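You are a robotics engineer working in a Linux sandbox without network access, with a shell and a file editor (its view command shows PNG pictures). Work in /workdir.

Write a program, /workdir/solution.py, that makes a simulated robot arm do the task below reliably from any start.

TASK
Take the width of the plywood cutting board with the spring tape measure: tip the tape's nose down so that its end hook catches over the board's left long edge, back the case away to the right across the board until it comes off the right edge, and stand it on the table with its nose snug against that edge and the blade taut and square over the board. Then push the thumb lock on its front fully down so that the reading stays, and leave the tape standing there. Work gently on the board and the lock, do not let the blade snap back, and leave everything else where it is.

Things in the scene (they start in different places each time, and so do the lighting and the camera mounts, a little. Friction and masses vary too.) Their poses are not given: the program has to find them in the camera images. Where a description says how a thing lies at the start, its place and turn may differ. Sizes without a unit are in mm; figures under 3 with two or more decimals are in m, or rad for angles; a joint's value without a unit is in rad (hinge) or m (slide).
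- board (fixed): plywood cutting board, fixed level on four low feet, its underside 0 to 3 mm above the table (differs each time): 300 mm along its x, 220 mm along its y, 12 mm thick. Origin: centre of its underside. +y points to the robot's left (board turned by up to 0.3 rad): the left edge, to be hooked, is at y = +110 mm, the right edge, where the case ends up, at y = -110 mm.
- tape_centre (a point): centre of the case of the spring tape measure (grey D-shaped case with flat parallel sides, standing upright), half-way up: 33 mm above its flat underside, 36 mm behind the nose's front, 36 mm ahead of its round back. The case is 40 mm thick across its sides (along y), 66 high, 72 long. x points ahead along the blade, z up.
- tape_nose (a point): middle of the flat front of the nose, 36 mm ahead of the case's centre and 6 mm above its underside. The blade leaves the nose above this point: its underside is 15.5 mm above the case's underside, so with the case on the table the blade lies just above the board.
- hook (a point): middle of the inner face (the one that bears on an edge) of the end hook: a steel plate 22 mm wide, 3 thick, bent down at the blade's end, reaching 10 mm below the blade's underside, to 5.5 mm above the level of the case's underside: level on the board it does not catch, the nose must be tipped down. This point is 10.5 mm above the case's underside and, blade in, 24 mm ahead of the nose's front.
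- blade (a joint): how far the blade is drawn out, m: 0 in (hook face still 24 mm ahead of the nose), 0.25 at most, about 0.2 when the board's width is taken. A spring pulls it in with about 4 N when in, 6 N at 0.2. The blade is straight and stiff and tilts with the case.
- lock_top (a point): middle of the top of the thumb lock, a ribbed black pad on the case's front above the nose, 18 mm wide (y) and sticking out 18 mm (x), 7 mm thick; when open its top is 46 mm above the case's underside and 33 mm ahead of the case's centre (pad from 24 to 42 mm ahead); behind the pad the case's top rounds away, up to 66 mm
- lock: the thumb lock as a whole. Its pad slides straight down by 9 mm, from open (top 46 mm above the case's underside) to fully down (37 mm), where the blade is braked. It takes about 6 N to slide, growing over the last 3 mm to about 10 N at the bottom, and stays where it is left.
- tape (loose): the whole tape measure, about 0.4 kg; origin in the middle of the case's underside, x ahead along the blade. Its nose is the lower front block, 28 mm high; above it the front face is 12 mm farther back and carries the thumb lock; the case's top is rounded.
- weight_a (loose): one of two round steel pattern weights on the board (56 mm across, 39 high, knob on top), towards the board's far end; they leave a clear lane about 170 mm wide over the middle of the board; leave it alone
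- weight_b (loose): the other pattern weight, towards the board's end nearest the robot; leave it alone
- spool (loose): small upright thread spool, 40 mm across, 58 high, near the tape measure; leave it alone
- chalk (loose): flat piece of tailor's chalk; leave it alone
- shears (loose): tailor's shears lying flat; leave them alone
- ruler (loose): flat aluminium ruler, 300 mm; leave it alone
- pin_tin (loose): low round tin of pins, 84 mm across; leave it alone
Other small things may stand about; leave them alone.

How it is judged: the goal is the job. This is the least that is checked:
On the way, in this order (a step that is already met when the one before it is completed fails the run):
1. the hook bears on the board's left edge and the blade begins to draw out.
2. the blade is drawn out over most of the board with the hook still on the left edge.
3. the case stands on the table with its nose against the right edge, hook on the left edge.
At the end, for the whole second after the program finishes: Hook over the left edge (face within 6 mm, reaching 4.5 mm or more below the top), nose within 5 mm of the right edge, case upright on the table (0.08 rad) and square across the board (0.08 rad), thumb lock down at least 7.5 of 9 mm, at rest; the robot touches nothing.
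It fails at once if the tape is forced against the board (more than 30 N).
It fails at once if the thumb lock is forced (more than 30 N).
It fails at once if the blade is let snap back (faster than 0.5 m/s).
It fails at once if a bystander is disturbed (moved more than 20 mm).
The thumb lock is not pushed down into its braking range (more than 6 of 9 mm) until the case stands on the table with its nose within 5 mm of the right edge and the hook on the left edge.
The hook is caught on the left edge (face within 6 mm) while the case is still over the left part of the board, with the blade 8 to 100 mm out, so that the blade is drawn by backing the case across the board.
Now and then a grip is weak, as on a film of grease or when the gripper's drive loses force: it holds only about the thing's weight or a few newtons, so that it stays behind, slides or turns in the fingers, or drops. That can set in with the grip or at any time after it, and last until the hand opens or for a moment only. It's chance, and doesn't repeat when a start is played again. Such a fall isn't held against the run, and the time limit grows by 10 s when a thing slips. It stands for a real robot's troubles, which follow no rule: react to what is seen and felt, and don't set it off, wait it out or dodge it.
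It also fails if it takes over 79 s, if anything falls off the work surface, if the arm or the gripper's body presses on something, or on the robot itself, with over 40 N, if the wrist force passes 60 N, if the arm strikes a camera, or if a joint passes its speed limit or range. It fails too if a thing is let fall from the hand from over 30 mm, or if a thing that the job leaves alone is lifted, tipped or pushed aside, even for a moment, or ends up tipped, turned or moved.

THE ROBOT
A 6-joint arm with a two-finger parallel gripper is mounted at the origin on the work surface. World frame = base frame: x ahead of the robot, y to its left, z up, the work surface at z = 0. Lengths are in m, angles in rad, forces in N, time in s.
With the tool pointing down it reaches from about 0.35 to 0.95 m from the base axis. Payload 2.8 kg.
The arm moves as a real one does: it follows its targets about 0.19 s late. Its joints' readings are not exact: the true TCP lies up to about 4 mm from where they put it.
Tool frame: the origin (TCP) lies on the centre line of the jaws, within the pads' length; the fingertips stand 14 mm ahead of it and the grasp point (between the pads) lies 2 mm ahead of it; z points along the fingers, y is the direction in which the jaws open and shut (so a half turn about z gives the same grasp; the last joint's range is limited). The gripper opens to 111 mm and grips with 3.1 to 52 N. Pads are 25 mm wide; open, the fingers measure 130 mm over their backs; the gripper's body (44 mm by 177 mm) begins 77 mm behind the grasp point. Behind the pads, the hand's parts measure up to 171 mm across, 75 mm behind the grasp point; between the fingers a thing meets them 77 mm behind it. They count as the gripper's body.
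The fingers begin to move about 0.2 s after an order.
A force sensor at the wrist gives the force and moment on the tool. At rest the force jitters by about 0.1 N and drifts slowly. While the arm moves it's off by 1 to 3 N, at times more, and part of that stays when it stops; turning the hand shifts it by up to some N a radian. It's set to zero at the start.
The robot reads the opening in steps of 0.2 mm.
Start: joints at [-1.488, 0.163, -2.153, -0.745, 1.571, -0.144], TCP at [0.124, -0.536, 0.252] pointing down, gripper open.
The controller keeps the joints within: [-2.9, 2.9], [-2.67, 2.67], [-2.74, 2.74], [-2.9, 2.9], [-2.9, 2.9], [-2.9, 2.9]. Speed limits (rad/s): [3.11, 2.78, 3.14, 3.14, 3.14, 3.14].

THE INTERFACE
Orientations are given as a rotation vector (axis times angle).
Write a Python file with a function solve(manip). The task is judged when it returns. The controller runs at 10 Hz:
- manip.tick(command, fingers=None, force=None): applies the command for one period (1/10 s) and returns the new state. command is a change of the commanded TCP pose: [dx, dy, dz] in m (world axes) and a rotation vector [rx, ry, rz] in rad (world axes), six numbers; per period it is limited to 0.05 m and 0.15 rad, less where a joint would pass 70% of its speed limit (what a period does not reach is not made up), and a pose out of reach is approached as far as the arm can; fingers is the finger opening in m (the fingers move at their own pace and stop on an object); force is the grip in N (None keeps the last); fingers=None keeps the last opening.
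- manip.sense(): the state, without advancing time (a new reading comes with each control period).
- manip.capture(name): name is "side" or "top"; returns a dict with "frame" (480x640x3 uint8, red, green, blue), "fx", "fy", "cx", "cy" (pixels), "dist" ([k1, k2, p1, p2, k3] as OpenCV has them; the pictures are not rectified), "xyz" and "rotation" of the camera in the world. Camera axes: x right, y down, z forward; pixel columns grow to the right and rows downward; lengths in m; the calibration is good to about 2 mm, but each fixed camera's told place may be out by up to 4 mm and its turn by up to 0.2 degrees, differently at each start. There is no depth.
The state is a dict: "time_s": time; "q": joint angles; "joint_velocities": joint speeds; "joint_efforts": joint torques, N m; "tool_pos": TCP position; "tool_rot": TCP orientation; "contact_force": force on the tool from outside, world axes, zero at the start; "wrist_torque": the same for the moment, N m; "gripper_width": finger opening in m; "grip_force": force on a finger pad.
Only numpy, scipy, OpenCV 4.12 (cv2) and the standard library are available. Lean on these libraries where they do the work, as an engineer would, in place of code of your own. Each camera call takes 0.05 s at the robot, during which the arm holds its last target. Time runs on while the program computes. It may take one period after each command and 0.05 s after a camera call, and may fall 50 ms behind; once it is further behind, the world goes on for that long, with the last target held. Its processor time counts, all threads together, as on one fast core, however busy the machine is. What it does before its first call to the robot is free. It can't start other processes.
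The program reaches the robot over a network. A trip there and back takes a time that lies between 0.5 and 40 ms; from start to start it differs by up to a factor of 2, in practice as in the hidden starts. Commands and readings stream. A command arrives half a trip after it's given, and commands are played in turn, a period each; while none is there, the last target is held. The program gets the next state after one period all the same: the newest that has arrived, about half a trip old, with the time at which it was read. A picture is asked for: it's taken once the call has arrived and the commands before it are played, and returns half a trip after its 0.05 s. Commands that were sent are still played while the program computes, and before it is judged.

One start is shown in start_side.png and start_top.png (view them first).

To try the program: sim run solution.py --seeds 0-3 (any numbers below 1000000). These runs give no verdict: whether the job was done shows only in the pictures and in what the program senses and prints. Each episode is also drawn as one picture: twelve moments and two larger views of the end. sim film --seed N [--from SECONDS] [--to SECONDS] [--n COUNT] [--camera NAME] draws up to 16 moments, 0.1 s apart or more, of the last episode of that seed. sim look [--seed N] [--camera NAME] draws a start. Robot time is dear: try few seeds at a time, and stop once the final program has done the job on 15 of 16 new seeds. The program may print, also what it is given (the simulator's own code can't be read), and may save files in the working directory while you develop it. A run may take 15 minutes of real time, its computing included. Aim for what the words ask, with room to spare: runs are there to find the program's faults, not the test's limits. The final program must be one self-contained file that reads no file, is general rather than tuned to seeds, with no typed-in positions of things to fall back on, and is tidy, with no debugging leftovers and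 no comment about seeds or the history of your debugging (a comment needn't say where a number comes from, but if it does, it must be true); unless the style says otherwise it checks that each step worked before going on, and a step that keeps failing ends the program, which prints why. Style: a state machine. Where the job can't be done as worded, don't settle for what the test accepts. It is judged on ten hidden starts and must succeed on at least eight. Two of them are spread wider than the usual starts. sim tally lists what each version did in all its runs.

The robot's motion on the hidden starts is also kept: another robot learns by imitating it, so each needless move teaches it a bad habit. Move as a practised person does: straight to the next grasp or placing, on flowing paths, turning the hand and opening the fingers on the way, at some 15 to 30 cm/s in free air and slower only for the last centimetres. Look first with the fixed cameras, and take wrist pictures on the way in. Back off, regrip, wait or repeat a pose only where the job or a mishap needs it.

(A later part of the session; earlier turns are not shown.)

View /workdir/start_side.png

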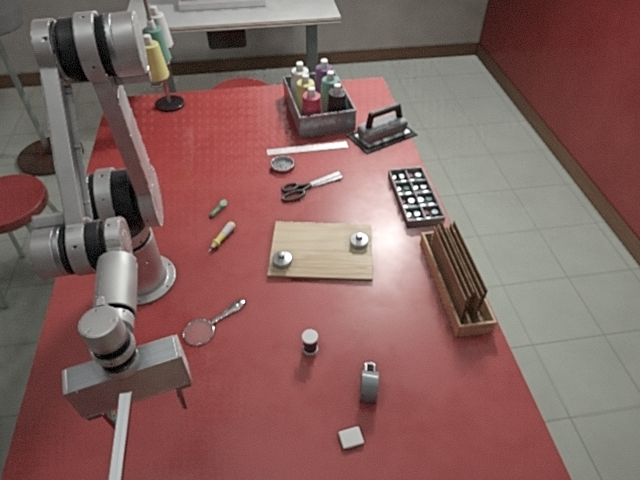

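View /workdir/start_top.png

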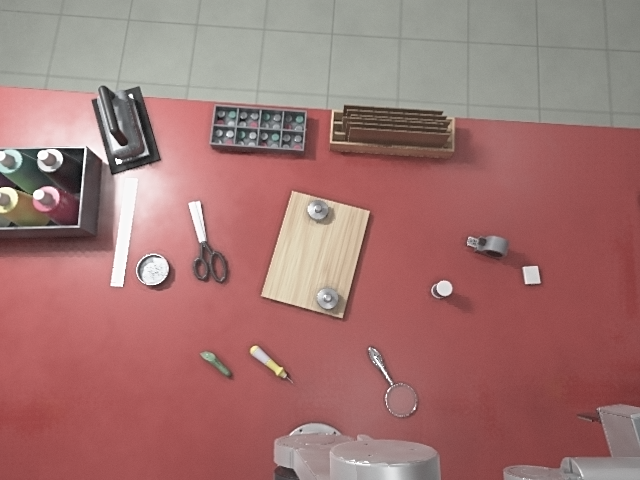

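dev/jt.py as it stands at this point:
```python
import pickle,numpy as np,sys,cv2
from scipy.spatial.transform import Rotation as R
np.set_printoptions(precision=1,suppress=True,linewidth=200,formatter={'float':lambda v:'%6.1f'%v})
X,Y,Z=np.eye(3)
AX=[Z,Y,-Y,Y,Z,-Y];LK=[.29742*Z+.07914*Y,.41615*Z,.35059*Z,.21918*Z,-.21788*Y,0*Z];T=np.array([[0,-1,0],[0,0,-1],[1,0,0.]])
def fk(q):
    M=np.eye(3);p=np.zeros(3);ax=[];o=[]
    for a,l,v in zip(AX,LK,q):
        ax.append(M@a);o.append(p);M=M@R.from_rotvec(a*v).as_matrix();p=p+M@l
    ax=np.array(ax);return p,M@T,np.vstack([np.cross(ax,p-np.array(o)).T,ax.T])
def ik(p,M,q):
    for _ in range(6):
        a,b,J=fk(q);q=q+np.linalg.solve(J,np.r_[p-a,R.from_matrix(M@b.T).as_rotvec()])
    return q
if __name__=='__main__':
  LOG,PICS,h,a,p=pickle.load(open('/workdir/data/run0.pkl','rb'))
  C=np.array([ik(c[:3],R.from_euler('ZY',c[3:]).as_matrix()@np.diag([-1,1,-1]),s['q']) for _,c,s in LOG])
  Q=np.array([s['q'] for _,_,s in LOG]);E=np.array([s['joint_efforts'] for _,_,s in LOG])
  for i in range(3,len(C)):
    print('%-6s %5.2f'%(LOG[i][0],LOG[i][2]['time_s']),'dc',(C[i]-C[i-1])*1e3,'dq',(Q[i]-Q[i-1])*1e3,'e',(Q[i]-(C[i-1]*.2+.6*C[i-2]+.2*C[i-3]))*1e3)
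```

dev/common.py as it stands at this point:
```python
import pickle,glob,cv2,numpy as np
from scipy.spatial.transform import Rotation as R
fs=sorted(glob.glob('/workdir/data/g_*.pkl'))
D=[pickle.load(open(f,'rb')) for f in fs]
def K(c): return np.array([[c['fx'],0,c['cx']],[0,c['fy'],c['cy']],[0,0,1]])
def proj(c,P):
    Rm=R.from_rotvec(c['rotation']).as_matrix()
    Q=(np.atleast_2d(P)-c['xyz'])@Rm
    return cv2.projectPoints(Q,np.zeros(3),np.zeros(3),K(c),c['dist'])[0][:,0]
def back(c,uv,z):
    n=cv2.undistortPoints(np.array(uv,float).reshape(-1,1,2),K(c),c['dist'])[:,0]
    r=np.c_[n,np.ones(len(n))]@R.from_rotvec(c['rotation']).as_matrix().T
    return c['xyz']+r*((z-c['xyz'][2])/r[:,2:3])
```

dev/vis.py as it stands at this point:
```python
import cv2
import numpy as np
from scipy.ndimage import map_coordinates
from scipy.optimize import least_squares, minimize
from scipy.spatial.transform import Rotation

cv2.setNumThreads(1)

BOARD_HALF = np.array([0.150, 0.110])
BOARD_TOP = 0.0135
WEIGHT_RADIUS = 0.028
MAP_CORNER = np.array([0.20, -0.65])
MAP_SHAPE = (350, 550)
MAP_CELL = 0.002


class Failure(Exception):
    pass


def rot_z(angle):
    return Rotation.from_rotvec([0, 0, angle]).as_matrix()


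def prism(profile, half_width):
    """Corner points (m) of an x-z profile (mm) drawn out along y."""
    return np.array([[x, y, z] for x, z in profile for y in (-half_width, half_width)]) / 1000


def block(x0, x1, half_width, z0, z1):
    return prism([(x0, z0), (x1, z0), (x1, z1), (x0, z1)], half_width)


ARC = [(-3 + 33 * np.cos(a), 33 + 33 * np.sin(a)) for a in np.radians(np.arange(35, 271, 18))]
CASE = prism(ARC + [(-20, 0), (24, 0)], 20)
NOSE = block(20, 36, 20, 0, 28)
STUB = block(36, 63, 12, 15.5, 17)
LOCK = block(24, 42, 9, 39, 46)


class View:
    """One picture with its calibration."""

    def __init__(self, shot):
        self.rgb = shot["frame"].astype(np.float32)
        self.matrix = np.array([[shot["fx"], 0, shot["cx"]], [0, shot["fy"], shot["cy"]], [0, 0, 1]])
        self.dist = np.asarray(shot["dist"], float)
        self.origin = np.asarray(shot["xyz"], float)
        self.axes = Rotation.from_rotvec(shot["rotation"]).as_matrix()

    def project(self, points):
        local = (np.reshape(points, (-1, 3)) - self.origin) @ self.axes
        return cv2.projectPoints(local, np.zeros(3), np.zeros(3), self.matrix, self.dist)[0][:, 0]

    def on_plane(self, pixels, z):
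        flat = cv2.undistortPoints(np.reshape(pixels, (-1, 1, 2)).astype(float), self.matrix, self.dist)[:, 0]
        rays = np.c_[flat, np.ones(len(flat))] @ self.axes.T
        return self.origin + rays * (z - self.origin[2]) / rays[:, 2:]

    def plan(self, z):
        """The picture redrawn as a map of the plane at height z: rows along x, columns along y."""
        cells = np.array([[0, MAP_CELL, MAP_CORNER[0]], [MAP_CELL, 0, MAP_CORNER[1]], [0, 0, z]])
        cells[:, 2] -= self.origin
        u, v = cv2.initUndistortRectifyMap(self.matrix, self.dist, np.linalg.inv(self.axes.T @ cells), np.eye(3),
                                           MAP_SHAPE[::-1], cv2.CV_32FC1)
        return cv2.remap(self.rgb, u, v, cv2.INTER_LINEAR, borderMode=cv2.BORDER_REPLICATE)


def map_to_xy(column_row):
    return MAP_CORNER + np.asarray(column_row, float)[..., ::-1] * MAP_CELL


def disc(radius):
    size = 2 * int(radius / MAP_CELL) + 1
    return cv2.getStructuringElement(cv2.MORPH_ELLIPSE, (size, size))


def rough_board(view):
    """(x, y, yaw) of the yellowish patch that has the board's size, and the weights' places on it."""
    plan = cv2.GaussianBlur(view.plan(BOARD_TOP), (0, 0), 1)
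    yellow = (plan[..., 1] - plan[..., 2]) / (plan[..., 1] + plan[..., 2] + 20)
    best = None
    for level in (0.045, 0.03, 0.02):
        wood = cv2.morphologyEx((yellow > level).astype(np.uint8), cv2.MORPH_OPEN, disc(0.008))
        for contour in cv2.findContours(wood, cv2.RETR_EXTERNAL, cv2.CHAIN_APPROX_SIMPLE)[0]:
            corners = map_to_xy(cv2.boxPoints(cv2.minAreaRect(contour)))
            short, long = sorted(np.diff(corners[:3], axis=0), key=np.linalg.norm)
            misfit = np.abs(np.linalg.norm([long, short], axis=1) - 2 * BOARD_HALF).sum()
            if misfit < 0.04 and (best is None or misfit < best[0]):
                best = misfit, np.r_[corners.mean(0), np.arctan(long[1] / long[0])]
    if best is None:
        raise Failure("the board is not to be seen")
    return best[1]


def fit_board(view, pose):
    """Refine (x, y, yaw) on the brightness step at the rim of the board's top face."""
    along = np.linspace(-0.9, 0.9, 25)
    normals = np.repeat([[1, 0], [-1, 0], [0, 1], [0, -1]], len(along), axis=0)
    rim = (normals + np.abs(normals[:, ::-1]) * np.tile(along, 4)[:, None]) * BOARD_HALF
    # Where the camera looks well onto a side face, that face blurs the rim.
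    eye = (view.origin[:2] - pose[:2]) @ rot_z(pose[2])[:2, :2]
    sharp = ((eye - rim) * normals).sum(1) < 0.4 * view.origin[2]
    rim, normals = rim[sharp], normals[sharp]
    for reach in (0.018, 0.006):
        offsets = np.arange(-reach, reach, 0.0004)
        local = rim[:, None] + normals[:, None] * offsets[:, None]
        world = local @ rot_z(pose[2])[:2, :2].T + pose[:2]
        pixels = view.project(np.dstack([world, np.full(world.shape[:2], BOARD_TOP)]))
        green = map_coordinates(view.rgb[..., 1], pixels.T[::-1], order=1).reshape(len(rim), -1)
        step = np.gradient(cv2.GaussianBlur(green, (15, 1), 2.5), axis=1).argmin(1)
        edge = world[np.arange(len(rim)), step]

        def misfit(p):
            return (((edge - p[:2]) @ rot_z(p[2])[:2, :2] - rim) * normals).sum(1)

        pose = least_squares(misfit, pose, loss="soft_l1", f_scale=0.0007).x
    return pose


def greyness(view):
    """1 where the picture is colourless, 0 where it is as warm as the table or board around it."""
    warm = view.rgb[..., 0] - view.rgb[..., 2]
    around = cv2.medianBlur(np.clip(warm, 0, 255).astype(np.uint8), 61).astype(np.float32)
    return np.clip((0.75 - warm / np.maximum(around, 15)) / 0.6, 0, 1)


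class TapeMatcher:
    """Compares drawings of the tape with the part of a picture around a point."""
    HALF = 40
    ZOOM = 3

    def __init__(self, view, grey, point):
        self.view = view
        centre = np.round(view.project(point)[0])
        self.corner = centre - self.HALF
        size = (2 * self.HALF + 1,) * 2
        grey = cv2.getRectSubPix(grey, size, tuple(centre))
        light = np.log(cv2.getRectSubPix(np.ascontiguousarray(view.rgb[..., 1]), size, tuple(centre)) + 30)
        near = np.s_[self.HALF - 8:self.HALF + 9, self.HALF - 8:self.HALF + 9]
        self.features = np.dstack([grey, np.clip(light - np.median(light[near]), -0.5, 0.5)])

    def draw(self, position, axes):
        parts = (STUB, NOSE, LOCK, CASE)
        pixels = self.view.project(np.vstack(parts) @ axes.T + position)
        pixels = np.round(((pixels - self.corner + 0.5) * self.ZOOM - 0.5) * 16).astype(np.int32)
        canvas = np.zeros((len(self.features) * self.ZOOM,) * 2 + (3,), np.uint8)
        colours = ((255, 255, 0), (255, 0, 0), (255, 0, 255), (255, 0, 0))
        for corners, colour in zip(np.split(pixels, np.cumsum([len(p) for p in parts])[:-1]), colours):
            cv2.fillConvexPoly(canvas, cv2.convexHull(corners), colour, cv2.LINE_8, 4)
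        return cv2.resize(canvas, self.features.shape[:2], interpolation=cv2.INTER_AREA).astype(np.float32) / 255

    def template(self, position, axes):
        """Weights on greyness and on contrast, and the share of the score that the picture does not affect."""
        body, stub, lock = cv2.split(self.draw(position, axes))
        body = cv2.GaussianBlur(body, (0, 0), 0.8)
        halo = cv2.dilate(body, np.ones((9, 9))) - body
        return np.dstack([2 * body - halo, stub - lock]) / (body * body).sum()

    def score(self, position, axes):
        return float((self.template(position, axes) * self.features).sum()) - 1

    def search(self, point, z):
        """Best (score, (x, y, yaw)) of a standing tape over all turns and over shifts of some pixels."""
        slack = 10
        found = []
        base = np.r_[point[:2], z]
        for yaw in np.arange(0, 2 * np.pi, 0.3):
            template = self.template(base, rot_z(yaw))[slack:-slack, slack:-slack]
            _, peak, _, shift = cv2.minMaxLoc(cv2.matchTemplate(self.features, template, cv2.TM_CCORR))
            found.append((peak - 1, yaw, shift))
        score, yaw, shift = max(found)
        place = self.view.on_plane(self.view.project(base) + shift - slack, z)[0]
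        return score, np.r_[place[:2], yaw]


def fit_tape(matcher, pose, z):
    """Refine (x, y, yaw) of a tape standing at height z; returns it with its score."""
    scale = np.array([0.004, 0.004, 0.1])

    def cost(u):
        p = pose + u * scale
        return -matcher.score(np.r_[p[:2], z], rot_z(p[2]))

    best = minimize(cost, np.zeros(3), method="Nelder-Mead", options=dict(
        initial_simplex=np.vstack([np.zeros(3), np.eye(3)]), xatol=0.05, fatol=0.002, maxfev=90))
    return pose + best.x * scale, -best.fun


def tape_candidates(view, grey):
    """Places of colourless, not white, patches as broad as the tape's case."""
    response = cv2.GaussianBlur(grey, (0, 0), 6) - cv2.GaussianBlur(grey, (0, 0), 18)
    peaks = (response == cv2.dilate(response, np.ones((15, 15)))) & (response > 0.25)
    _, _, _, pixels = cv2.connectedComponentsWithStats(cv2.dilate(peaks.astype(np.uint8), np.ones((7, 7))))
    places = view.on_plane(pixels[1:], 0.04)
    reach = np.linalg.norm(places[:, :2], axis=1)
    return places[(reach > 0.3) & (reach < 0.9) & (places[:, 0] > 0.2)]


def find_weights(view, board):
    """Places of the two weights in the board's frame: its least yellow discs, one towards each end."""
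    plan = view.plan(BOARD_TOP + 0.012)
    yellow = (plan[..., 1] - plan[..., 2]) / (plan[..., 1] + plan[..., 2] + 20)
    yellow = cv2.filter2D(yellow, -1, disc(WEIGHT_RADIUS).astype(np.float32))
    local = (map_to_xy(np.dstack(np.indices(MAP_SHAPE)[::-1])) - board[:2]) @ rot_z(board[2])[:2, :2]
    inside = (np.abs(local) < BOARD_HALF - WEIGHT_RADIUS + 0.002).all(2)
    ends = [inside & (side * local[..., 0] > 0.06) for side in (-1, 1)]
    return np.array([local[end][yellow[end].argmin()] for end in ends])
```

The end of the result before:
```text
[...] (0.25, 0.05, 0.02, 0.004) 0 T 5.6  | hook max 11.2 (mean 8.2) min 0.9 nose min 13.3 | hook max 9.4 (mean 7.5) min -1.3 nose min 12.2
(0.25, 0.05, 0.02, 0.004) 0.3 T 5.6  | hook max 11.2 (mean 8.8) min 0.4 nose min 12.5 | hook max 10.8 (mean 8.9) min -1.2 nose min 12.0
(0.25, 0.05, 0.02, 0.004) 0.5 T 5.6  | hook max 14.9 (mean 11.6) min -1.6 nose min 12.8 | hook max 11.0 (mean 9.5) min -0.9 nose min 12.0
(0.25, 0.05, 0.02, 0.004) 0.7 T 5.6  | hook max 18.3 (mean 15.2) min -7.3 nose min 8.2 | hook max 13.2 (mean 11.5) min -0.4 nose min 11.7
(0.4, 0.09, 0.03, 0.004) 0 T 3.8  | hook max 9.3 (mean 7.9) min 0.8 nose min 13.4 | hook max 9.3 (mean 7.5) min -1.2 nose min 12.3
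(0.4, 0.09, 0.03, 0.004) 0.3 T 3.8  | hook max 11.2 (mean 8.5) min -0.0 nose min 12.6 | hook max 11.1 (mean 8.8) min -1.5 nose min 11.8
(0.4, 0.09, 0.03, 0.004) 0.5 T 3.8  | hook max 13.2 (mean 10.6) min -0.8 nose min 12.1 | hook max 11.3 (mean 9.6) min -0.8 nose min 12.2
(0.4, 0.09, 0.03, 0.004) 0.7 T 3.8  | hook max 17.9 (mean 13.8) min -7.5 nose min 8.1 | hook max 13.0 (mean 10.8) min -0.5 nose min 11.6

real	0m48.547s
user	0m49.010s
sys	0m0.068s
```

```bash
cd /workdir/dev; cat > ms.py <<'E'
from jt import *
from scipy.ndimage import convolve1d
import sys
np.set_printoptions(formatter={'float':lambda v:'%3.0f'%v},linewidth=400)
F=np.diag([-1.,1,-1]);GZ=.033
W=np.array([5.2,5.3,5,5,1,2])*1e-3
def ax(y,p): return R.from_euler('ZY',[y,p]).as_matrix()
def tilt(L,dz): return np.arcsin(dz/np.hypot(L,.0055))+np.arctan2(.0055,L)
def run(b,frozen,gain,prof,pre=0.1):
    yaw=b[2]+np.pi/2;h=np.array([np.cos(yaw),np.sin(yaw),0]);edge=np.r_[b[:2],0]+h*.11
    at=lambda s,zh,L,th:np.r_[edge+h*s+[0,0,zh]+ax(yaw,th)@[-(0.036+L),0,GZ-.0055],yaw,th]
    th=tilt(.024,.012);zh=.006
    rate,vmax,v0,bump=prof
    wps=[(at(.02,.025,.024,th+pre),.05),(at(.014,zh+.002,.024,th+pre),.04),(at(0,zh,.024,th),.02)]
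    for L in np.linspace(.028,.228,40): wps.append((at(0,zh,L,tilt(L,np.interp(L,[.024,.04,.228],[.012,.012+bump,.015]))),min(vmax,v0+(L-.024)*.5)))
    wps.append((at(0,zh,.228,0),.03))
    P=np.array([at(-.02,.07,.024,th)]+[w for w,_ in wps]);d=np.diff(P,axis=0)
    T=np.r_[0,np.cumsum(np.maximum(np.linalg.norm(d[:,:3],axis=1)/[v for _,v in wps],np.linalg.norm(d[:,3:],axis=1)/rate))]
    tt=np.arange(-2,T[-1]/.1+5)*.1;Q=np.array([np.interp(tt,T,c) for c in P.T]).T
    w=np.hanning(7)[1:-1];Q=convolve1d(Q,w/w.sum(),axis=0,mode='nearest')
    q=ik(Q[0,:3],ax(*Q[0,3:])@F,np.array([0.2,.3,-1.8,-.3,1.2,1.5]));u=q.copy();y=q.copy();I=0*q;ref=Q[0].copy();prev=Q[0];trim=0;out=[];ty=tp=0;rev=[];ld=0*q
    for t,c in zip(tt,Q):
        dy=.5*(u-y);y=y+dy
        m=y+I;q=np.clip(q,m-W,m+W)
        if abs(dy).max()<.03 and not(frozen and t>T[3]+.2): I=I+.4*(y-q)
        ref=ref+.5*(prev-ref);prev=c;ty+=.5*(tp-ty);tp=trim
        u0=u;u=ik(c[:3]+[0,0,trim],ax(*c[3:])@F,u);sg=np.sign(u-u0)*(abs(u-u0)>1e-5)
        for j in(1,2,3):
            if sg[j]*ld[j]<0 and t>T[1]: rev.append('q%d%s@%d'%(j+1,'+' if sg[j]>0 else '-',round((t-T[2])*10)))
        ld=np.where(sg!=0,sg,ld)
        p,M,_=fk(q);M=M@F
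        def hk(p,M):
            o=p+M@[.036,0,-GZ];t=o+M@[0,0,.0055];L=(edge-t)@h/(M[:,0]@h);return (t+M[:,0]*max(L,.024))[2],o[2]
        a,n=hk(p,M);e=a-hk(ref[:3],ax(*ref[3:]))[0]
        if t>T[3]+.2: trim-=gain*e
        if t>T[2]: out.append((a,n))
    return np.array(out)*1e3,rev
Bs=[np.array([x,y,a]) for x in(.46,.62) for y in(-.08,.16) for a in(-.3,0,.3)]
for b in Bs:
  print(b*100)
  for fr,g in((0,0),(1,0),(1,.15)):
    o,rev=run(b,fr,g,(.3,.07,.02,.005),float(sys.argv[1]))
    print(o[::2,0],'nose %.0f'%o[:-12,1].min(),rev if not g and not fr else '')
E
python3 ms.py 0;python3 ms.py 0.1
```

```text
[ 46  -8 -30]
[ 15  11   8   7   7   6   5   4   3   4   6   9   7   6   6   6   6   6   6   6   6   6   6   6   6   6   5   6   6   6   6   6   6   6] nose 19 ['q3-@-4', 'q2-@8', 'q2+@16', 'q3+@46', 'q4+@50', 'q4-@55']
[ 15  11   8   7   7   6   5   4   3   4   5   6   6   6   6   6   6   6   6   6   6   6   6   6   6   5   5   5   5   5   5   5   5   5] nose 19 
[ 15  11   8   7   7   6   5   4   3   3   3   5   8   9   8   7   7   6   6   6   6   6   6   6   6   6   5   5   6   6   6   6   6   6] nose 19 
[ 46  -8   0]
[ 14  10   9   7   7   6   6   6   5   5   5   5   5   5   5   5   6   6   6   6   6   6   6   6   6   6   6   6   7   8   7   6   6   6] nose 19 ['q3-@-3', 'q2-@11', 'q2+@18', 'q2-@22', 'q3+@30', 'q4+@32', 'q2+@53']
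[ 14  10   9   7   7   7   6   6   5   5   5   5   5   5   5   4   4   3   2   2   2   2   2   2   2   2   2   2   3   6   6   6   6   6] nose 16 
[ 14  10   9   7   7   7   6   6   5   5   5   5   4   4   3   3   4   5   6   6   6   6   6   6   6   6   6   6   7   9   9   8   7   7] nose 19 
[ 46  -8  30]
[ 14  10   8   7   7   4   4   6   6   6   6   6   6   6   6   6   6   6   6   6   6   6   6   6   6   6   6   6   7   8   7   6   6   6] nose 16 ['q2-@7', 'q3-@7', 'q4+@9', 'q3+@19', 'q2+@52']
[ 14  10   8   7   7   4   2   3   4   4   4   4   4   4   3   3   3   3   3   3   3   3   3   3   3   3   3   3   3   5   6   6   6   6] nose 15 
[ 14  10   8   7   7   4   2   5   6   6   6   6   6   6   6   6   6   6   6   6   6   6   6   6   6   6   6   6   7   8   9   8   7   7] nose 15 
[ 46  16 -30]
[ 17  10   8   5   4   5   5   5   6   6   5   5   5   5   6   7   8  11  12   8   6   6   6   6   6   6   6   6   6   6   6   6   6   6] nose 15 ['q3-@-4', 'q2-@1', 'q2+@26']
[ 17  10   8   5   4   4   3   3   3   3   3   3   3   3   3   5   6   9  10  10   9   9   9   9   9   9   9   9   9   9   9   9   9   9] nose 15 
[ 17  10   8   5   4   4   4   4   5   5   6   6   6   6   6   7   9  11  10   9   8   7   6   6   6   6   6   6   6   6   6   6   6   6] nose 15 
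[ 46  16   0]
[ 16  11   8   7   6   1   4   5   5   6   6   6   7   9   8   7   6   6   6   6   6   6   6   6   6   6   6   6   6   6   6   6   5   6] nose 15 ['q3-@-4', 'q2-@2', 'q2+@20', 'q3+@56']
[ 16  11   8   7   6   1  -0  -0  -0  -0  -0   0   2   4   6   6   6   6   6   6   6   6   6   6   6   6   6   6   6   6   6   6   6   6] nose 14 
[ 16  11   8   7   6   1   1   2   3   4   5   6   6   8  11  11   9   8   7   6   6   6   6   6   6   6   6   6   6   6   6   6   5   6] nose 15 
[ 46  16  30]
[ 15  11   8   7   7   6   5   5   4   4   5   7   7   6   6   6   6   6   6   6   6   6   6   5   5   6   6   6   6   6   6   6   6   6] nose 19 ['q3-@-3', 'q2-@8', 'q2+@16', 'q3+@41', 'q4+@45', 'q4-@57', 'q4+@58']
[ 15  11   8   7   7   6   6   5   4   4   5   6   6   6   6   6   6   6   6   6   6   6   6   5   5   5   6   6   6   6   6   6   6   6] nose 19 
[ 15  11   8   7   7   6   6   5   4   4   4   6   7   7   7   7   6   6   6   6   6   6   6   5   5   6   6   6   6   6   6   6   6   6] nose 19 
[ 62  -8 -30]
[ 16  11   8   7   6   1   3   5   5   6   6   6   6   6   6   6   6   6   6   6   6   6   7   7   8   8   7   6   6   5   5   5   6   6] nose 14 ['q3-@-4', 'q2-@3', 'q2+@36', 'q3+@52']
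[ 16  11   8   7   6   2  -1  -1  -1  -1  -1  -1  -1  -1  -1  -1  -1  -1  -1  -1  -0   0   1   1   2   2   3   4   6   5   5   4   4   4] nose 13 
[ 16  11   8   7   6   2  -1   1   3   4   5   5   6   6   6   6   6   6   6   6   6   7   7   8   8   9  10   9   8   6   5   5   4   5] nose 13 
[ 62  -8   0]
[ 14  10   9   8   7   5   1   4   5   5   6   6   6   6   6   6   6   5   5   6   7   8   8   7   6   6   6   6   6   6   6   6   6   6] nose 15 ['q3-@-2', 'q2-@7', 'q3+@30', 'q4+@32', 'q2+@34']
[ 14  10   9   8   7   5   2  -1  -1  -1  -1  -1  -1  -0  -0  -0  -0  -1  -1  -1  -0   1   2   4   5   5   5   5   5   5   5   5   5   5] nose 14 
[ 14  10   9   8   7   5   1   0   2   3   4   5   5   6   6   6   6   5   5   5   6   7   9  11  10   9   8   7   6   6   6   6   6   6] nose 14 
[ 62  -8  30]
[ 14  10   8   7   7   3   5   6   6   6   5   5   5   6   6   6   6   6   6   6   6   7   9   7   6   6   6   6   6   6   6   6   6   6] nose 15 ['q2-@7', 'q4+@7', 'q3-@8', 'q3+@14', 'q2+@37']
[ 14  10   8   7   7   3   3   3   3   2   2   2   2   2   2   2   2   2   2   2   2   3   5   7   7   7   7   7   6   6   6   6   6   6] nose 15 
[ 14  10   8   7   7   3   3   4   5   5   5   5   5   5   5   6   6   6   6   6   6   7   9  10   9   8   7   6   6   6   6   6   6   6] nose 15 
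[ 62  16 -30]
[ 17  11   7   3   5   5   6   6   6   6   6   6   6   6   6   6   6   6   6   6   6   6   6   6   6   6   6   6   8   9   7   6   6   6] nose 15 ['q3-@-4', 'q2-@1', 'q2+@54']
[ 17  11   7   3   5   5   4   4   4   4   4   4   4   4   4   4   4   4   4   4   4   4   4   4   4   4   4   4   7  11  11  11  11  11] nose 15 
[ 17  11   7   3   5   5   5   5   5   5   6   6   6   6   6   6   6   6   6   6   6   6   6   6   6   6   6   6   8  12  11  10   8   7] nose 15 
[ 62  16   0]
[ 16  11   8   6   4   2   4   5   6   6   6   6   6   6   6   6   6   6   6   6   6   6   6   6   6   6   6   7   9   8   7   6   5   5] nose 14 ['q3-@-4', 'q2-@2', 'q2+@46', 'q3+@56']
[ 16  11   8   6   4   0  -0  -0  -0  -0  -0  -0  -0   0   0   0   0   0   0   0   0   1   1   1   1   1   1   2   4   7   7   7   7   6] nose 14 
[ 16  11   8   6   4   0   1   2   4   5   5   6   6   6   6   6   6   6   6   6   6   6   6   6   6   6   7   7  10  11  10   8   7   6] nose 14 
[ 62  16  30]
[ 14  11   9   7   7   5   1   4   5   5   6   6   6   6   6   6   6   6   6   6   6   6   8   7   7   6   6   6   6   6   6   6   6   6] nose 15 ['q3-@-3', 'q2-@7', 'q2+@34', 'q3+@36', 'q4+@39']
[ 14  11   9   7   7   5   1  -1  -1  -1  -1  -1  -1  -1  -1  -1  -1  -1  -1  -0  -0  -0   0   2   5   5   5   5   5   5   5   5   5   5] nose 14 
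[ 14  11   9   7   7   5   1  -0   1   3   4   5   5   6   6   6   6   6   6   6   7   7   7   9   9   9   8   7   7   6   6   6   6   6] nose 14 
[ 46  -8 -30]
[ 14  10   8   7   7   6   6   5   4   3   4   5   8   8   6   6   6   6   6   6   6   6   6   6   6   6   6   5   5   6   6   6   6   6   6] nose 18 ['q4-@-4', 'q3-@-3', 'q2-@11', 'q2+@20', 'q3+@50', 'q4+@54', 'q4-@59']
[ 14  10   8   7   7   6   6   5   4   3   3   4   6   6   6   6   6   6   6   6   6   6   6   6   6   6   6   5   5   5   5   5   5   5   5] nose 18 
[ 14  10   8   7   7   6   6   5   4   3   2   3   4   6   9   9   8   8   7   6   6   6   6   6   6   6   6   5   5   6   6   5   6   6   6] nose 18 
[ 46  -8   0]
[ 13  10   8   7   7   6   6   6   6   5   5   5   5   5   5   5   5   6   6   6   6   6   6   6   6   6   6   6   6   6   8   7   6   6   6] nose 18 ['q4-@-4', 'q3-@-2', 'q2-@15', 'q2+@21', 'q2-@26', 'q3+@34', 'q4+@36', 'q2+@57']
[ 13  10   8   7   7   6   6   6   6   5   5   5   5   5   5   5   4   4   3   3   2   2   2   2   2   2   2   2   2   3   5   6   6   6   6] nose 16 
[ 13  10   8   7   7   6   6   6   6   5   5   5   4   4   4   3   4   4   5   6   6   6   6   6   6   6   6   6   6   6   8   9   8   8   7] nose 18 
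[ 46  -8  30]
[ 12   9   8   7   7   6   4   4   6   7   6   6   6   6   6   6   6   6   6   6   6   6   6   6   6   6   6   6   6   6   8   7   6   6   6] nose 16 ['q4-@-4', 'q3-@3', 'q2-@10', 'q4+@13', 'q3+@22', 'q2+@56']
[ 12   9   8   7   7   6   4   2   3   4   4   4   4   4   4   4   4   4   4   4   4   3   3   3   3   3   3   3   3   3   5   6   6   6   6] nose 15 
[ 12   9   8   7   7   6   4   3   4   6   6   6   6   6   6   6   6   6   6   6   6   6   6   6   6   6   6   6   6   6   8   9   8   8   7] nose 15 
[ 46  16 -30]
[ 15   9   4   6   6   6   6   6   6   6   6   6   6   6   6   6   6   8  10  12   9   7   6   6   6   6   6   6   6   6   6   6   6   6   6] nose 17 ['q3-@-3', 'q4-@-3', 'q2-@1', 'q2+@30']
[ 15   9   4   6   6   6   6   6   6   6   6   6   5   5   5   5   6   8  10  12  12  11  11  11  11  11  11  11  11  11  11  11  11  11  11] nose 17 
[ 15   9   4   6   6   6   6   6   6   6   6   6   6   6   6   6   6   8  10  11   9   8   7   6   6   6   6   6   6   6   6   6   6   6   6] nose 17 
[ 46  16   0]
[ 15  10   7   4   5   6   6   6   6   6   6   6   6   6   8  10   7   6   6   6   6   6   6   6   6   6   6   6   6   6   6   6   6   5   6] nose 17 ['q3-@-3', 'q4-@-3', 'q2-@2', 'q2+@23', 'q3+@60']
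[ 15  10   7   4   5   6   6   6   6   5   5   5   5   6   8  10  11  11  11  11  11  11  11  11  11  11  11  11  10  10  10  10  10  10  10] nose 17 
[ 15  10   7   4   5   6   6   6   6   6   6   6   6   6   8  11  10   9   8   7   6   6   6   6   6   6   6   6   6   6   6   6   5   5   5] nose 17 
[ 46  16  30]
[ 14  10   8   7   7   6   6   6   5   4   4   5   6   8   7   6   6   6   6   6   6   6   6   6   5   5   6   7   6   6   6   6   6   6   6] nose 18 ['q4-@-4', 'q3-@-3', 'q2-@12', 'q2+@20', 'q3+@45', 'q4+@49', 'q4-@61', 'q4+@62']
[ 14  10   8   7   7   6   6   6   5   4   4   5   6   6   6   6   6   6   6   6   6   6   6   6   5   5   5   6   6   6   6   6   6   6   6] nose 18 
[ 14  10   8   7   7   6   6   6   5   4   4   4   5   6   8   7   7   7   6   6   6   6   6   6   5   5   5   6   7   6   6   6   6   6   6] nose 18 
[ 62  -8 -30]
[ 14  10   7   4   4   5   6   6   6   6   6   6   6   6   6   6   6   6   6   6   6   6   6   6   7   7   8   7   6   6   5   5   5   6   6] nose 16 ['q3-@-3', 'q4-@-3', 'q2-@2', 'q2+@40', 'q3+@56']
[ 14  10   7   4   4   5   6   6   5   5   5   5   5   5   5   5   5   5   5   5   5   5   6   6   7   7   8   9   9  11  11  10  10   9   9] nose 16 
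[ 14  10   7   4   4   5   6   6   6   6   6   6   6   6   6   6   6   6   6   6   6   6   6   7   7   8   9  10   9   8   7   5   5   4   5] nose 16 
[ 62  -8   0]
[ 13  10   9   7   7   6   5   1   4   5   5   6   6   6   6   6   6   6   5   5   5   7   8   9   7   6   6   6   6   6   6   6   6   6   6] nose 15 ['q4-@-4', 'q3-@-2', 'q2-@10', 'q3+@34', 'q4+@36', 'q2+@38']
[ 13  10   9   7   7   6   5   1  -1  -1  -1  -1  -1  -1  -1  -1  -0  -0  -1  -1  -1  -1   1   2   3   5   5   5   5   5   5   5   5   5   5] nose 14 
[ 13  10   9   7   7   6   5   1   0   2   3   4   5   5   6   6   6   6   6   5   5   5   7   8  10  10   9   8   7   6   6   6   6   6   6] nose 14 
[ 62  -8  30]
[ 13   9   8   6   4   4   7   7   7   6   6   6   5   5   5   6   6   6   6   6   6   6   7   8   8   7   6   6   6   6   6   6   6   6   6] nose 16 ['q2-@3', 'q3-@10', 'q4+@10', 'q3+@18', 'q2+@41']
[ 13   9   8   6   4   4   7   7   7   7   7   7   7   7   6   6   6   6   6   6   6   6   7   9  11  11  11  11  11  11  11  11  11  11  11] nose 16 
[ 13   9   8   6   4   4   7   7   7   7   6   6   5   5   5   6   6   6   6   6   6   6   6   8  10  10   8   7   7   6   6   6   6   6   6] nose 16 
[ 62  16 -30]
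[ 16   7   4   6   6   6   6   6   6   6   6   6   6   6   6   6   6   6   6   6   6   6   6   6   6   6   6   6   6   7  11   8   7   6   6] nose 17 ['q3-@-3', 'q4-@-3', 'q2-@0', 'q2+@57']
[ 16   7   4   6   6   6   6   6   6   6   6   6   6   6   6   6   6   6   6   6   6   6   6   6   6   6   6   6   6   6  12  13  13  12  12] nose 17 
[ 16   7   4   6   6   6   6   6   6   6   6   6   6   6   6   6   6   6   6   6   6   6   6   6   6   6   6   6   6   7  12  12  10   9   8] nose 17 
[ 62  16   0]
[ 15  10   6   3   5   6   6   6   6   6   6   6   6   6   6   6   6   6   6   6   6   6   6   6   6   6   6   6   7   8   9   7   6   5   5] nose 16 ['q3-@-3', 'q4-@-3', 'q2-@1', 'q2+@50', 'q3+@60']
[ 15  10   6   3   5   6   6   6   6   6   6   5   5   5   5   5   5   5   6   6   6   6   6   6   6   6   6   6   6   8  12  12  12  11  11] nose 16 
[ 15  10   6   3   5   6   6   6   6   6   6   6   6   6   6   6   6   6   6   6   6   6   6   6   6   6   6   6   7   8  12  10   9   7   6] nose 16 
[ 62  16  30]
[ 13  11   9   7   7   6   5   1   4   5   5   6   6   6   6   6   6   6   6   6   6   6   6   7   8   7   6   6   6   6   6   6   6   6   6] nose 15 ['q4-@-4', 'q3-@-2', 'q2-@9', 'q2+@37', 'q3+@40', 'q4+@43']
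[ 13  11   9   7   7   6   5   1  -1  -1  -1  -1  -1  -1  -1  -1  -1  -1  -1  -0  -0   0   0   0   2   4   5   5   5   5   5   5   5   5   5] nose 13 
[ 13  11   9   7   7   6   5   1   0   2   3   4   5   5   6   6   6   6   6   6   6   7   7   7   8   9   9   8   7   7   6   6   6   6   6] nose 14
```

```bash
cd /workdir/dev; cat > ms.py <<'E'
from jt import *
from scipy.ndimage import convolve1d
import sys,itertools
from multiprocessing import Pool
np.set_printoptions(formatter={'float':lambda v:'%4.1f'%v},linewidth=400)
F=np.diag([-1.,1,-1]);GZ=.033
W=np.array([5.2,5.3,5,5,1,2])*1e-3
def ax(y,p): return R.from_euler('ZY',[y,p]).as_matrix()
def tilt(L,dz): return np.arcsin(dz/np.hypot(L,.0055))+np.arctan2(.0055,L)
def prep(b,prof):
    yaw=b[2]+np.pi/2;h=np.array([np.cos(yaw),np.sin(yaw),0]);edge=np.r_[b[:2],0]+h*.11
    at=lambda s,zh,L,th:np.r_[edge+h*s+[0,0,zh]+ax(yaw,th)@[-(0.036+L),0,GZ-.0055],yaw,th]
    th=tilt(.024,.013);zh=.006
    rate,vmax,v0,bump=prof
    wps=[(at(.016,.025,.024,th),.05),(at(.012,zh,.024,th),.03),(at(0,zh,.024,th),.02)]
    for L in np.linspace(.028,.228,40): wps.append((at(0,zh,L,tilt(L,np.interp(L,[.024,.04,.228],[.013,.013+bump,.015]))),min(vmax,v0+(L-.024)*.4)))
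    wps.append((at(0,zh,.228,0),.02))
    P=np.array([at(-.02,.07,.024,th)]+[w for w,_ in wps]);d=np.diff(P,axis=0)
    T=np.r_[0,np.cumsum(np.maximum(np.linalg.norm(d[:,:3],axis=1)/[v for _,v in wps],np.linalg.norm(d[:,3:],axis=1)/rate))]
    tt=np.arange(-2,T[-1]/.1+5)*.1;Q=np.array([np.interp(tt,T,c) for c in P.T]).T
    w=np.hanning(7)[1:-1];Q=convolve1d(Q,w/w.sum(),axis=0,mode='nearest')
    q=np.array([0.2,.3,-1.8,-.3,1.2,1.5]);r=[];H=[];Zq=[];N=[]
    for c in Q:
        q=ik(c[:3],ax(*c[3:])@F,q);r.append(q);p,M,J=fk(q);M=M@F
        t=p+M@[.036,0,.0055-GZ];L=max(.024,(edge-t)@h/(M[:,0]@h));arm=t+M[:,0]*L-p
        H.append(J[2]+np.cross(J[3:].T,arm)[:,2]);N.append(J[2]);Zq.append(np.linalg.inv(J)[:,2])
    return tt,T,np.array(r),np.array(H),np.array(Zq)
def run(P,frozen,g,kap,dec):
    tt,T,r,H,Zq=P;u=r[0].copy();y=u.copy();q=u.copy();ref=u.copy();I=0*u;c=0*u;ld=0*u;trim=0;out=[]
    for k in range(1,len(tt)):
        dy=.5*(u-y);y=y+dy;m=y+I;q=np.clip(q,m-W,m+W)
        if abs(dy).max()<.03 and not(frozen and tt[k]>T[3]+.2): I=I+.4*(y-q)
        ref=ref+.5*(r[k-1]-ref)
        d=r[k]-r[k-1];sg=np.sign(d)*(abs(d)>1e-4)
        c=c*dec+(sg*ld<0)*sg*kap*2*W*[0,1,1,1,0,0]*(tt[k]>T[2]);ld=np.where(sg!=0,sg,ld)
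        u=r[k]+c+Zq[k]*trim
        e=H[k]@(q-ref)
        if tt[k]>T[3]: trim-=g*e
        if tt[k]>T[3]-.2: out.append(e)
    return np.array(out)*1e3
Bs=[np.array([x,y,a]) for x in(.46,.54,.62) for y in(-.08,.04,.16) for a in(-.3,0,.3)]
for prof in[(.3,.07,.02,.003),(.17,.05,.015,.003)]:
  Ps=[prep(b,prof) for b in Bs];print(prof,Ps[0][1][-1]-Ps[0][1][3])
  for g,kap,dec in itertools.product((0,.1,.2),(0,.4,.7,1),(.7,.9,1)):
    if kap==0 and dec!=1: continue
    s=''
    for fr in(0,1):
        o=[run(P,fr,g,kap,dec) for P in Ps];mx=np.array([a.max() for a in o]);mn=np.array([a.min() for a in o])
        s+=' | up %.1f (%.1f) down %.1f (%.1f)'%(mx.max(),mx.mean(),mn.min(),mn.mean())
    print(g,kap,dec,s)
E
python3 ms.py
```

```text
(0.3, 0.07, 0.02, 0.003) 6.42976487654872
0 0 1  | up 5.1 (2.6) down -4.9 (-3.4) | up 4.7 (1.5) down -7.1 (-4.5)
0 0.4 0.7  | up 3.2 (1.6) down -3.3 (-2.2) | up 5.1 (1.8) down -7.0 (-3.9)
0 0.4 0.9  | up 3.6 (1.4) down -2.7 (-1.5) | up 4.8 (1.7) down -7.0 (-3.4)
0 0.4 1  | up 5.3 (2.8) down -2.8 (-1.3) | up 5.6 (2.1) down -5.6 (-2.3)
0 0.7 0.7  | up 3.7 (1.1) down -1.7 (-1.1) | up 5.5 (2.1) down -6.7 (-3.2)
0 0.7 0.9  | up 3.1 (1.8) down -2.2 (-1.5) | up 4.7 (1.9) down -6.5 (-2.6)
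0 0.7 1  | up 5.6 (3.8) down -2.4 (-0.6) | up 6.3 (2.4) down -4.0 (-1.0)
0 1 0.7  | up 3.9 (1.1) down -1.3 (-0.8) | up 5.7 (2.4) down -6.4 (-2.8)
0 1 0.9  | up 4.1 (2.9) down -3.6 (-2.5) | up 4.6 (1.9) down -5.8 (-2.2)
0 1 1  | up 7.4 (5.4) down -2.9 (-0.6) | up 7.1 (2.8) down -2.9 (-0.2)
0.1 0 1  | up 5.1 (2.8) down -4.9 (-3.4) | up 6.4 (4.0) down -6.1 (-4.2)
0.1 0.4 0.7  | up 3.8 (1.8) down -3.3 (-2.2) | up 5.8 (3.9) down -5.2 (-3.3)
0.1 0.4 0.9  | up 3.6 (1.4) down -2.7 (-1.6) | up 4.8 (3.4) down -4.4 (-2.5)
0.1 0.4 1  | up 3.3 (2.0) down -2.6 (-1.9) | up 3.9 (2.7) down -4.3 (-2.1)
0.1 0.7 0.7  | up 3.9 (1.1) down -1.7 (-1.1) | up 5.5 (3.8) down -4.7 (-2.4)
0.1 0.7 0.9  | up 2.5 (1.8) down -2.5 (-1.8) | up 4.1 (2.7) down -3.1 (-1.6)
0.1 0.7 1  | up 4.5 (3.1) down -4.1 (-2.9) | up 4.5 (2.3) down -3.1 (-1.2)
0.1 1 0.7  | up 3.8 (1.1) down -1.3 (-0.8) | up 5.2 (3.7) down -4.4 (-2.0)
0.1 1 0.9  | up 7.2 (3.3) down -4.0 (-3.1) | up 4.1 (2.6) down -2.5 (-1.5)
0.1 1 1  | up 6.8 (4.5) down -5.9 (-4.2) | up 6.8 (3.0) down -3.0 (-0.9)
0.2 0 1  | up 5.0 (2.7) down -4.9 (-3.4) | up 6.2 (3.9) down -6.0 (-4.1)
0.2 0.4 0.7  | up 4.7 (1.8) down -3.3 (-2.3) | up 5.5 (3.8) down -5.2 (-3.3)
0.2 0.4 0.9  | up 4.3 (1.6) down -2.9 (-1.7) | up 4.6 (3.3) down -4.3 (-2.5)
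0.2 0.4 1  | up 4.1 (2.1) down -3.3 (-2.0) | up 4.0 (2.6) down -4.1 (-2.0)
0.2 0.7 0.7  | up 5.2 (1.3) down -2.0 (-1.2) | up 5.3 (3.7) down -4.5 (-2.4)
0.2 0.7 0.9  | up 7.0 (2.4) down -4.0 (-1.9) | up 4.0 (2.7) down -2.9 (-1.6)
0.2 0.7 1  | up 7.6 (3.6) down -4.7 (-3.1) | up 4.4 (2.3) down -3.2 (-1.1)
0.2 1 0.7  | up 4.0 (1.1) down -2.0 (-0.9) | up 5.0 (3.6) down -4.1 (-1.9)
0.2 1 0.9  | up 8.0 (3.9) down -4.6 (-3.1) | up 4.1 (2.5) down -2.1 (-1.4)
0.2 1 1  | up 7.5 (4.7) down -7.6 (-4.5) | up 6.7 (2.9) down -3.1 (-0.8)
(0.17, 0.05, 0.015, 0.003) 7.730581910277149
0 0 1  | up 4.8 (2.5) down -4.9 (-3.2) | up 4.7 (1.5) down -7.1 (-4.6)
0 0.4 0.7  | up 3.2 (1.6) down -3.2 (-2.1) | up 5.1 (1.8) down -7.5 (-4.0)
0 0.4 0.9  | up 2.8 (1.2) down -2.8 (-1.5) | up 4.7 (1.7) down -7.4 (-3.5)
0 0.4 1  | up 5.1 (2.7) down -3.4 (-1.3) | up 5.6 (2.0) down -6.0 (-2.3)
0 0.7 0.7  | up 1.9 (0.9) down -1.8 (-1.1) | up 5.4 (2.1) down -7.6 (-3.3)
0 0.7 0.9  | up 2.6 (1.8) down -2.2 (-1.6) | up 4.6 (1.9) down -7.3 (-2.8)
0 0.7 1  | up 5.8 (3.9) down -2.9 (-0.6) | up 6.3 (2.4) down -4.8 (-1.1)
0 1 0.7  | up 1.9 (1.0) down -1.3 (-0.8) | up 5.6 (2.4) down -7.6 (-2.9)
0 1 0.9  | up 4.1 (3.0) down -3.6 (-2.7) | up 4.6 (2.0) down -7.1 (-2.5)
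0 1 1  | up 7.5 (5.5) down -3.3 (-0.6) | up 7.1 (2.8) down -3.8 (-0.2)
0.1 0 1  | up 4.8 (2.5) down -4.9 (-3.2) | up 6.4 (4.0) down -5.9 (-4.2)
0.1 0.4 0.7  | up 3.2 (1.6) down -3.2 (-2.2) | up 5.8 (3.9) down -5.4 (-3.4)
0.1 0.4 0.9  | up 2.8 (1.2) down -2.8 (-1.5) | up 4.8 (3.4) down -4.6 (-2.6)
0.1 0.4 1  | up 2.5 (1.9) down -3.4 (-1.9) | up 3.9 (2.6) down -4.5 (-2.1)
0.1 0.7 0.7  | up 1.9 (0.9) down -1.8 (-1.1) | up 5.6 (3.8) down -4.8 (-2.6)
0.1 0.7 0.9  | up 6.6 (2.2) down -2.3 (-1.9) | up 4.1 (2.9) down -3.4 (-1.7)
0.1 0.7 1  | up 6.3 (3.3) down -4.0 (-3.1) | up 4.5 (2.3) down -4.0 (-1.2)
0.1 1 0.7  | up 1.9 (1.0) down -1.3 (-0.9) | up 5.4 (3.8) down -4.6 (-2.1)
0.1 1 0.9  | up 6.7 (3.4) down -3.8 (-3.2) | up 4.1 (2.7) down -2.6 (-1.5)
0.1 1 1  | up 6.8 (4.7) down -6.4 (-4.4) | up 6.8 (3.0) down -3.9 (-0.9)
0.2 0 1  | up 4.7 (2.4) down -4.9 (-3.2) | up 6.1 (3.8) down -5.8 (-4.1)
0.2 0.4 0.7  | up 3.8 (1.6) down -3.6 (-2.2) | up 5.4 (3.7) down -5.2 (-3.3)
0.2 0.4 0.9  | up 2.8 (1.3) down -2.7 (-1.6) | up 4.5 (3.2) down -4.3 (-2.5)
0.2 0.4 1  | up 5.7 (2.4) down -3.4 (-2.1) | up 4.0 (2.5) down -4.4 (-2.0)
0.2 0.7 0.7  | up 1.9 (0.9) down -1.9 (-1.2) | up 5.3 (3.7) down -4.5 (-2.5)
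0.2 0.7 0.9  | up 5.8 (2.6) down -3.9 (-2.0) | up 3.9 (2.8) down -3.3 (-1.7)
0.2 0.7 1  | up 5.4 (3.6) down -5.1 (-3.3) | up 4.4 (2.2) down -3.7 (-1.2)
0.2 1 0.7  | up 5.1 (1.2) down -1.7 (-1.0) | up 5.1 (3.7) down -4.4 (-2.0)
0.2 1 0.9  | up 7.0 (4.3) down -4.6 (-3.3) | up 4.1 (2.7) down -2.6 (-1.5)
0.2 1 1  | up 6.6 (4.8) down -7.1 (-4.7) | up 6.6 (2.9) down -3.9 (-0.9)
```

```bash
cd /workdir/dev; cat > t2.py <<'E'
from common import *
from vis import *
def board_shift(view, pose):
    offsets = np.arange(-0.02, 0.02, 0.0004)
    turn = rot_z(pose[2])[:2, :2]
    eye = (view.origin[:2] - pose[:2]) @ turn
    tint = 2 * view.rgb[..., 1] - view.rgb[..., 2]
    normals, steps = [], []
    for normal in np.array([[1, 0], [-1, 0], [0, 1], [0, -1]]):
        if (eye - normal * BOARD_HALF) @ normal > 0.3 * view.origin[2]: continue
        rim = (normal + np.abs(normal[::-1]) * np.linspace(-0.8, 0.8, 40)[:, None]) * BOARD_HALF
        world = (rim[:, None] + normal * offsets[:, None]) @ turn.T + pose[:2]
        pixels = view.project(np.dstack([world, np.full(world.shape[:2], BOARD_TOP)]))
        profile = np.median(map_coordinates(tint, pixels.T[::-1], order=1).reshape(len(rim), -1),axis=0)
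        from scipy.ndimage import gaussian_filter1d
        steps.append(offsets[gaussian_filter1d(profile,4,order=1).argmin()]);normals.append(turn@normal)
    return np.linalg.lstsq(np.array(normals),steps,rcond=None)[0],np.round(np.array(steps)*1e3,1)
ims=[]
for i,d in enumerate(D):
    t,s=View(d['top']),View(d['side'])
    a=fit_board(t,rough_board(t)); b=fit_board(s,a);sh,st=board_shift(s,a)
    print(i,((b-a)*1e3).round(1),(sh*1e3).round(1),st)
    if i in(4,11,10,0):
        c=s.project(np.r_[a[:2],0])[0].astype(int)-[75,55]
        im=cv2.resize(s.rgb[c[1]:c[1]+110,c[0]:c[0]+150,::-1].astype(np.uint8),None,fx=5,fy=5,interpolation=cv2.INTER_CUBIC)
        P=np.array([[1,1],[1,-1],[-1,-1],[-1,1]])*BOARD_HALF@rot_z(a[2])[:2,:2].T+a[:2]+sh
        cv2.polylines(im,[((s.project(np.c_[P,np.full(4,BOARD_TOP)])-c+.5)*5-.5).round().astype(np.int32)],True,(255,0,0));ims.append(im)
cv2.imwrite('../pics/m.png',np.vstack([np.hstack(ims[:2]),np.hstack(ims[2:])]))
E
python3 t2.py
```

View /workdir/pics/m.png

```text
0 [ 3.2 -9.8 -4.5] [ 4.2 -9.2] [  1.6 -10. ]
1 [-3.8 -0.4  1.6] [-3.5 -0.6] [-4.   2.4 -1.6]
2 [0.3 6.4 3.7] [0.6 7.3] [-1.2  1.2  7.2]
3 [ 0.6 -0.9  2.5] [0.8 0.8] [ 0.  -1.6  0.8]
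4 [  2.4   9.9 -17.1] [ -2.9 -12.5] [ -1.2  -2.  -12.8]
5 [0.8 6.  2.6] [0.8 5.9] [0.4 0.4 6. ]
6 [ 5.2  5.5 -0.6] [5.  5.7] [ 5.2 -4.   6. ]
7 [-0.2  6.1  1.8] [-0.1  6.9] [-1.2  1.2  6.8]
8 [-11.6   4.6  -0.4] [-11.5   4.6] [-10.8  10.4   6.4]
9 [-1.5 -3.3 -1.5] [-1.6 -3.9] [-3.2  1.2 -3.6]
10 [-0.2 11.9 -0.6] [ 0.  12.3] [-2.4  2.8 12. ]
11 [ 1.4 -8.5  2. ] [ 1.  -9.5] [ 4.  -3.2 -8.8]
12 [-6.5  3.2  4.3] [-6.1  4.1] [-6.   7.6  2.8]
13 [-6.5  4.  -3.3] [-6.5  4.2] [-6.8  7.2  3.2]
14 [-1.1 -5.1 -6. ] [-1.9 -4.5] [-4.   1.6 -4. ]
15 [-0.3 -1.1 -3.9] [-0.3 -1.2] [ 0.   0.  -1.2]
16 [2.1 2.1 2.7] [2.2 2.2] [ 2.4 -1.6  2.4]
17 [ 4.5 -2.7  2.9] [ 4.4 -2.8] [ 5.2 -4.  -2.4]
18 [-0.3 -1.7  3.2] [-0.  -1.6] [ 0.4 -0.4 -1.6]
19 [0.3 8.4 1.8] [-0.1  8.3] [-2.   2.4  8. ]
```

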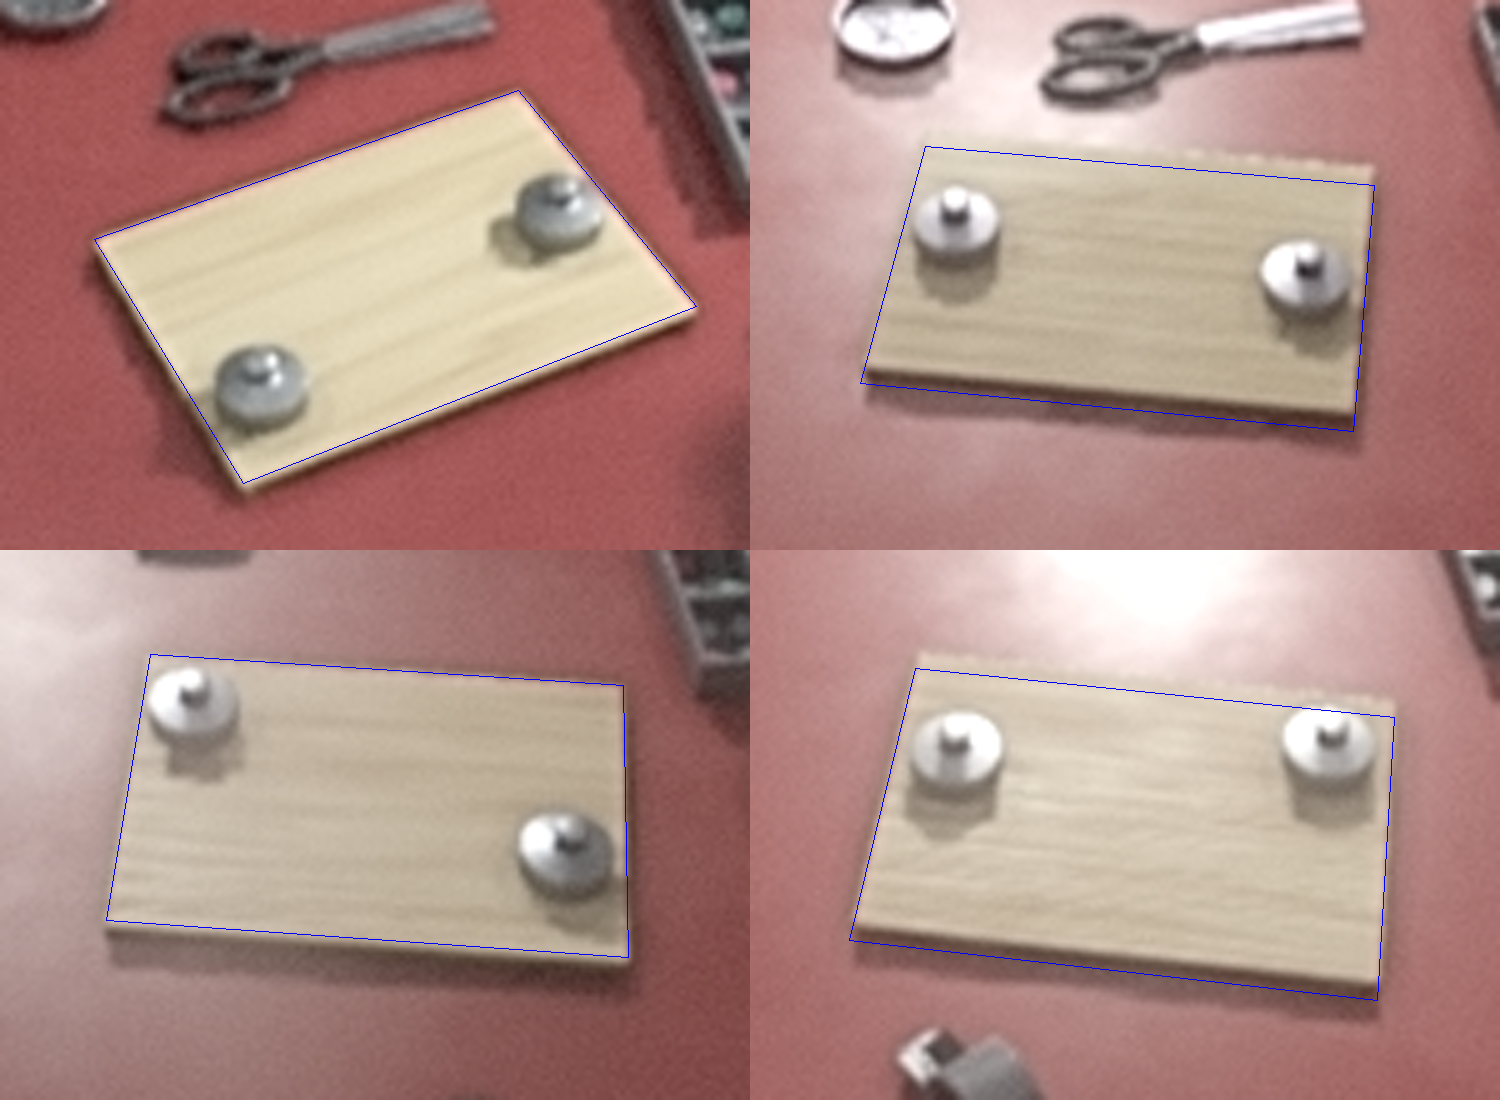

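```bash
cd /workdir/dev; sed 's/view.rgb\[..., 1\], pixels.T/view.rgb[..., 1] - view.rgb[..., 2], pixels.T/; s/(15, 1), 2.5/(31, 1), 5/; s/(0.018, 0.006)/(0.022, 0.010)/' vis.py > vis2.py; cat > t3.py <<'E'
from common import *
import vis,vis2
from vis import *
for i,d in enumerate(D):
    t,s=View(d['top']),View(d['side']);r=rough_board(t)
    a=fit_board(t,r); b=fit_board(s,a);a2=vis2.fit_board(t,r);b2=vis2.fit_board(s,a2)
    print(i,((a2-a)*1e3).round(1),((b-a)*1e3).round(1),((b2-a2)*1e3).round(1))
E
python3 t3.py
```

```text
0 [0.3 0.2 0.8] [ 3.2 -9.8 -4.5] [ 2.4 -9.4 -0.7]
1 [ 0.3 -0.  -2.1] [-3.8 -0.4  1.6] [-5.2 -1.1  6.8]
2 [ 0.3 -0.   1.1] [0.3 6.4 3.7] [ 0.   6.2 -3.9]
3 [0.4 0.1 0.6] [ 0.6 -0.9  2.5] [-0.4 -3.5  0.2]
4 [ 0.2  0.  -1.3] [  2.4   9.9 -17.1] [-0.8  3.6  9.2]
5 [ 0.4 -0.1  1. ] [0.8 6.  2.6] [ 0.6  7.  -5.4]
6 [ 0.5  0.5 -2.5] [ 5.2  5.5 -0.6] [4.5 5.5 6.7]
7 [ 0.6  0.5 -4.3] [-0.2  6.1  1.8] [-1.   6.2  4.6]
8 [0.4 0.6 2.6] [-11.6   4.6  -0.4] [-12.8   4.    6.9]
9 [ 0.3 -0.1 -0.2] [-1.5 -3.3 -1.5] [-2.9 -5.3  2.3]
10 [0.4 0.1 0.4] [-0.2 11.9 -0.6] [-0.4 11.9 -6.4]
11 [ 0.3 -0.2  1.4] [ 1.4 -8.5  2. ] [ 4.4  4.7 16.6]
12 [ 0.2 -0.1 -4.2] [-6.5  3.2  4.3] [-6.   4.3  0.5]
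13 [0.3 0.1 1. ] [-6.5  4.  -3.3] [-6.8  5.2 -2.7]
14 [ 0.2  0.2 -2.9] [-1.1 -5.1 -6. ] [-1.8 -4.4  6.8]
15 [ 0.4  0.3 -1.1] [-0.3 -1.1 -3.9] [-1.4 -2.5 -8.1]
16 [ 0.2  0.2 -0.6] [2.1 2.1 2.7] [ 1.7  1.7 13.2]
17 [0.3 0.5 1.1] [ 4.5 -2.7  2.9] [ 3.8 -3.8 -0.8]
18 [0.4 0.6 2.5] [-0.3 -1.7  3.2] [-0.7 -2.7 -8.6]
19 [0.2 0.4 0.2] [0.3 8.4 1.8] [ 0.1  6.8 -3.1]
```

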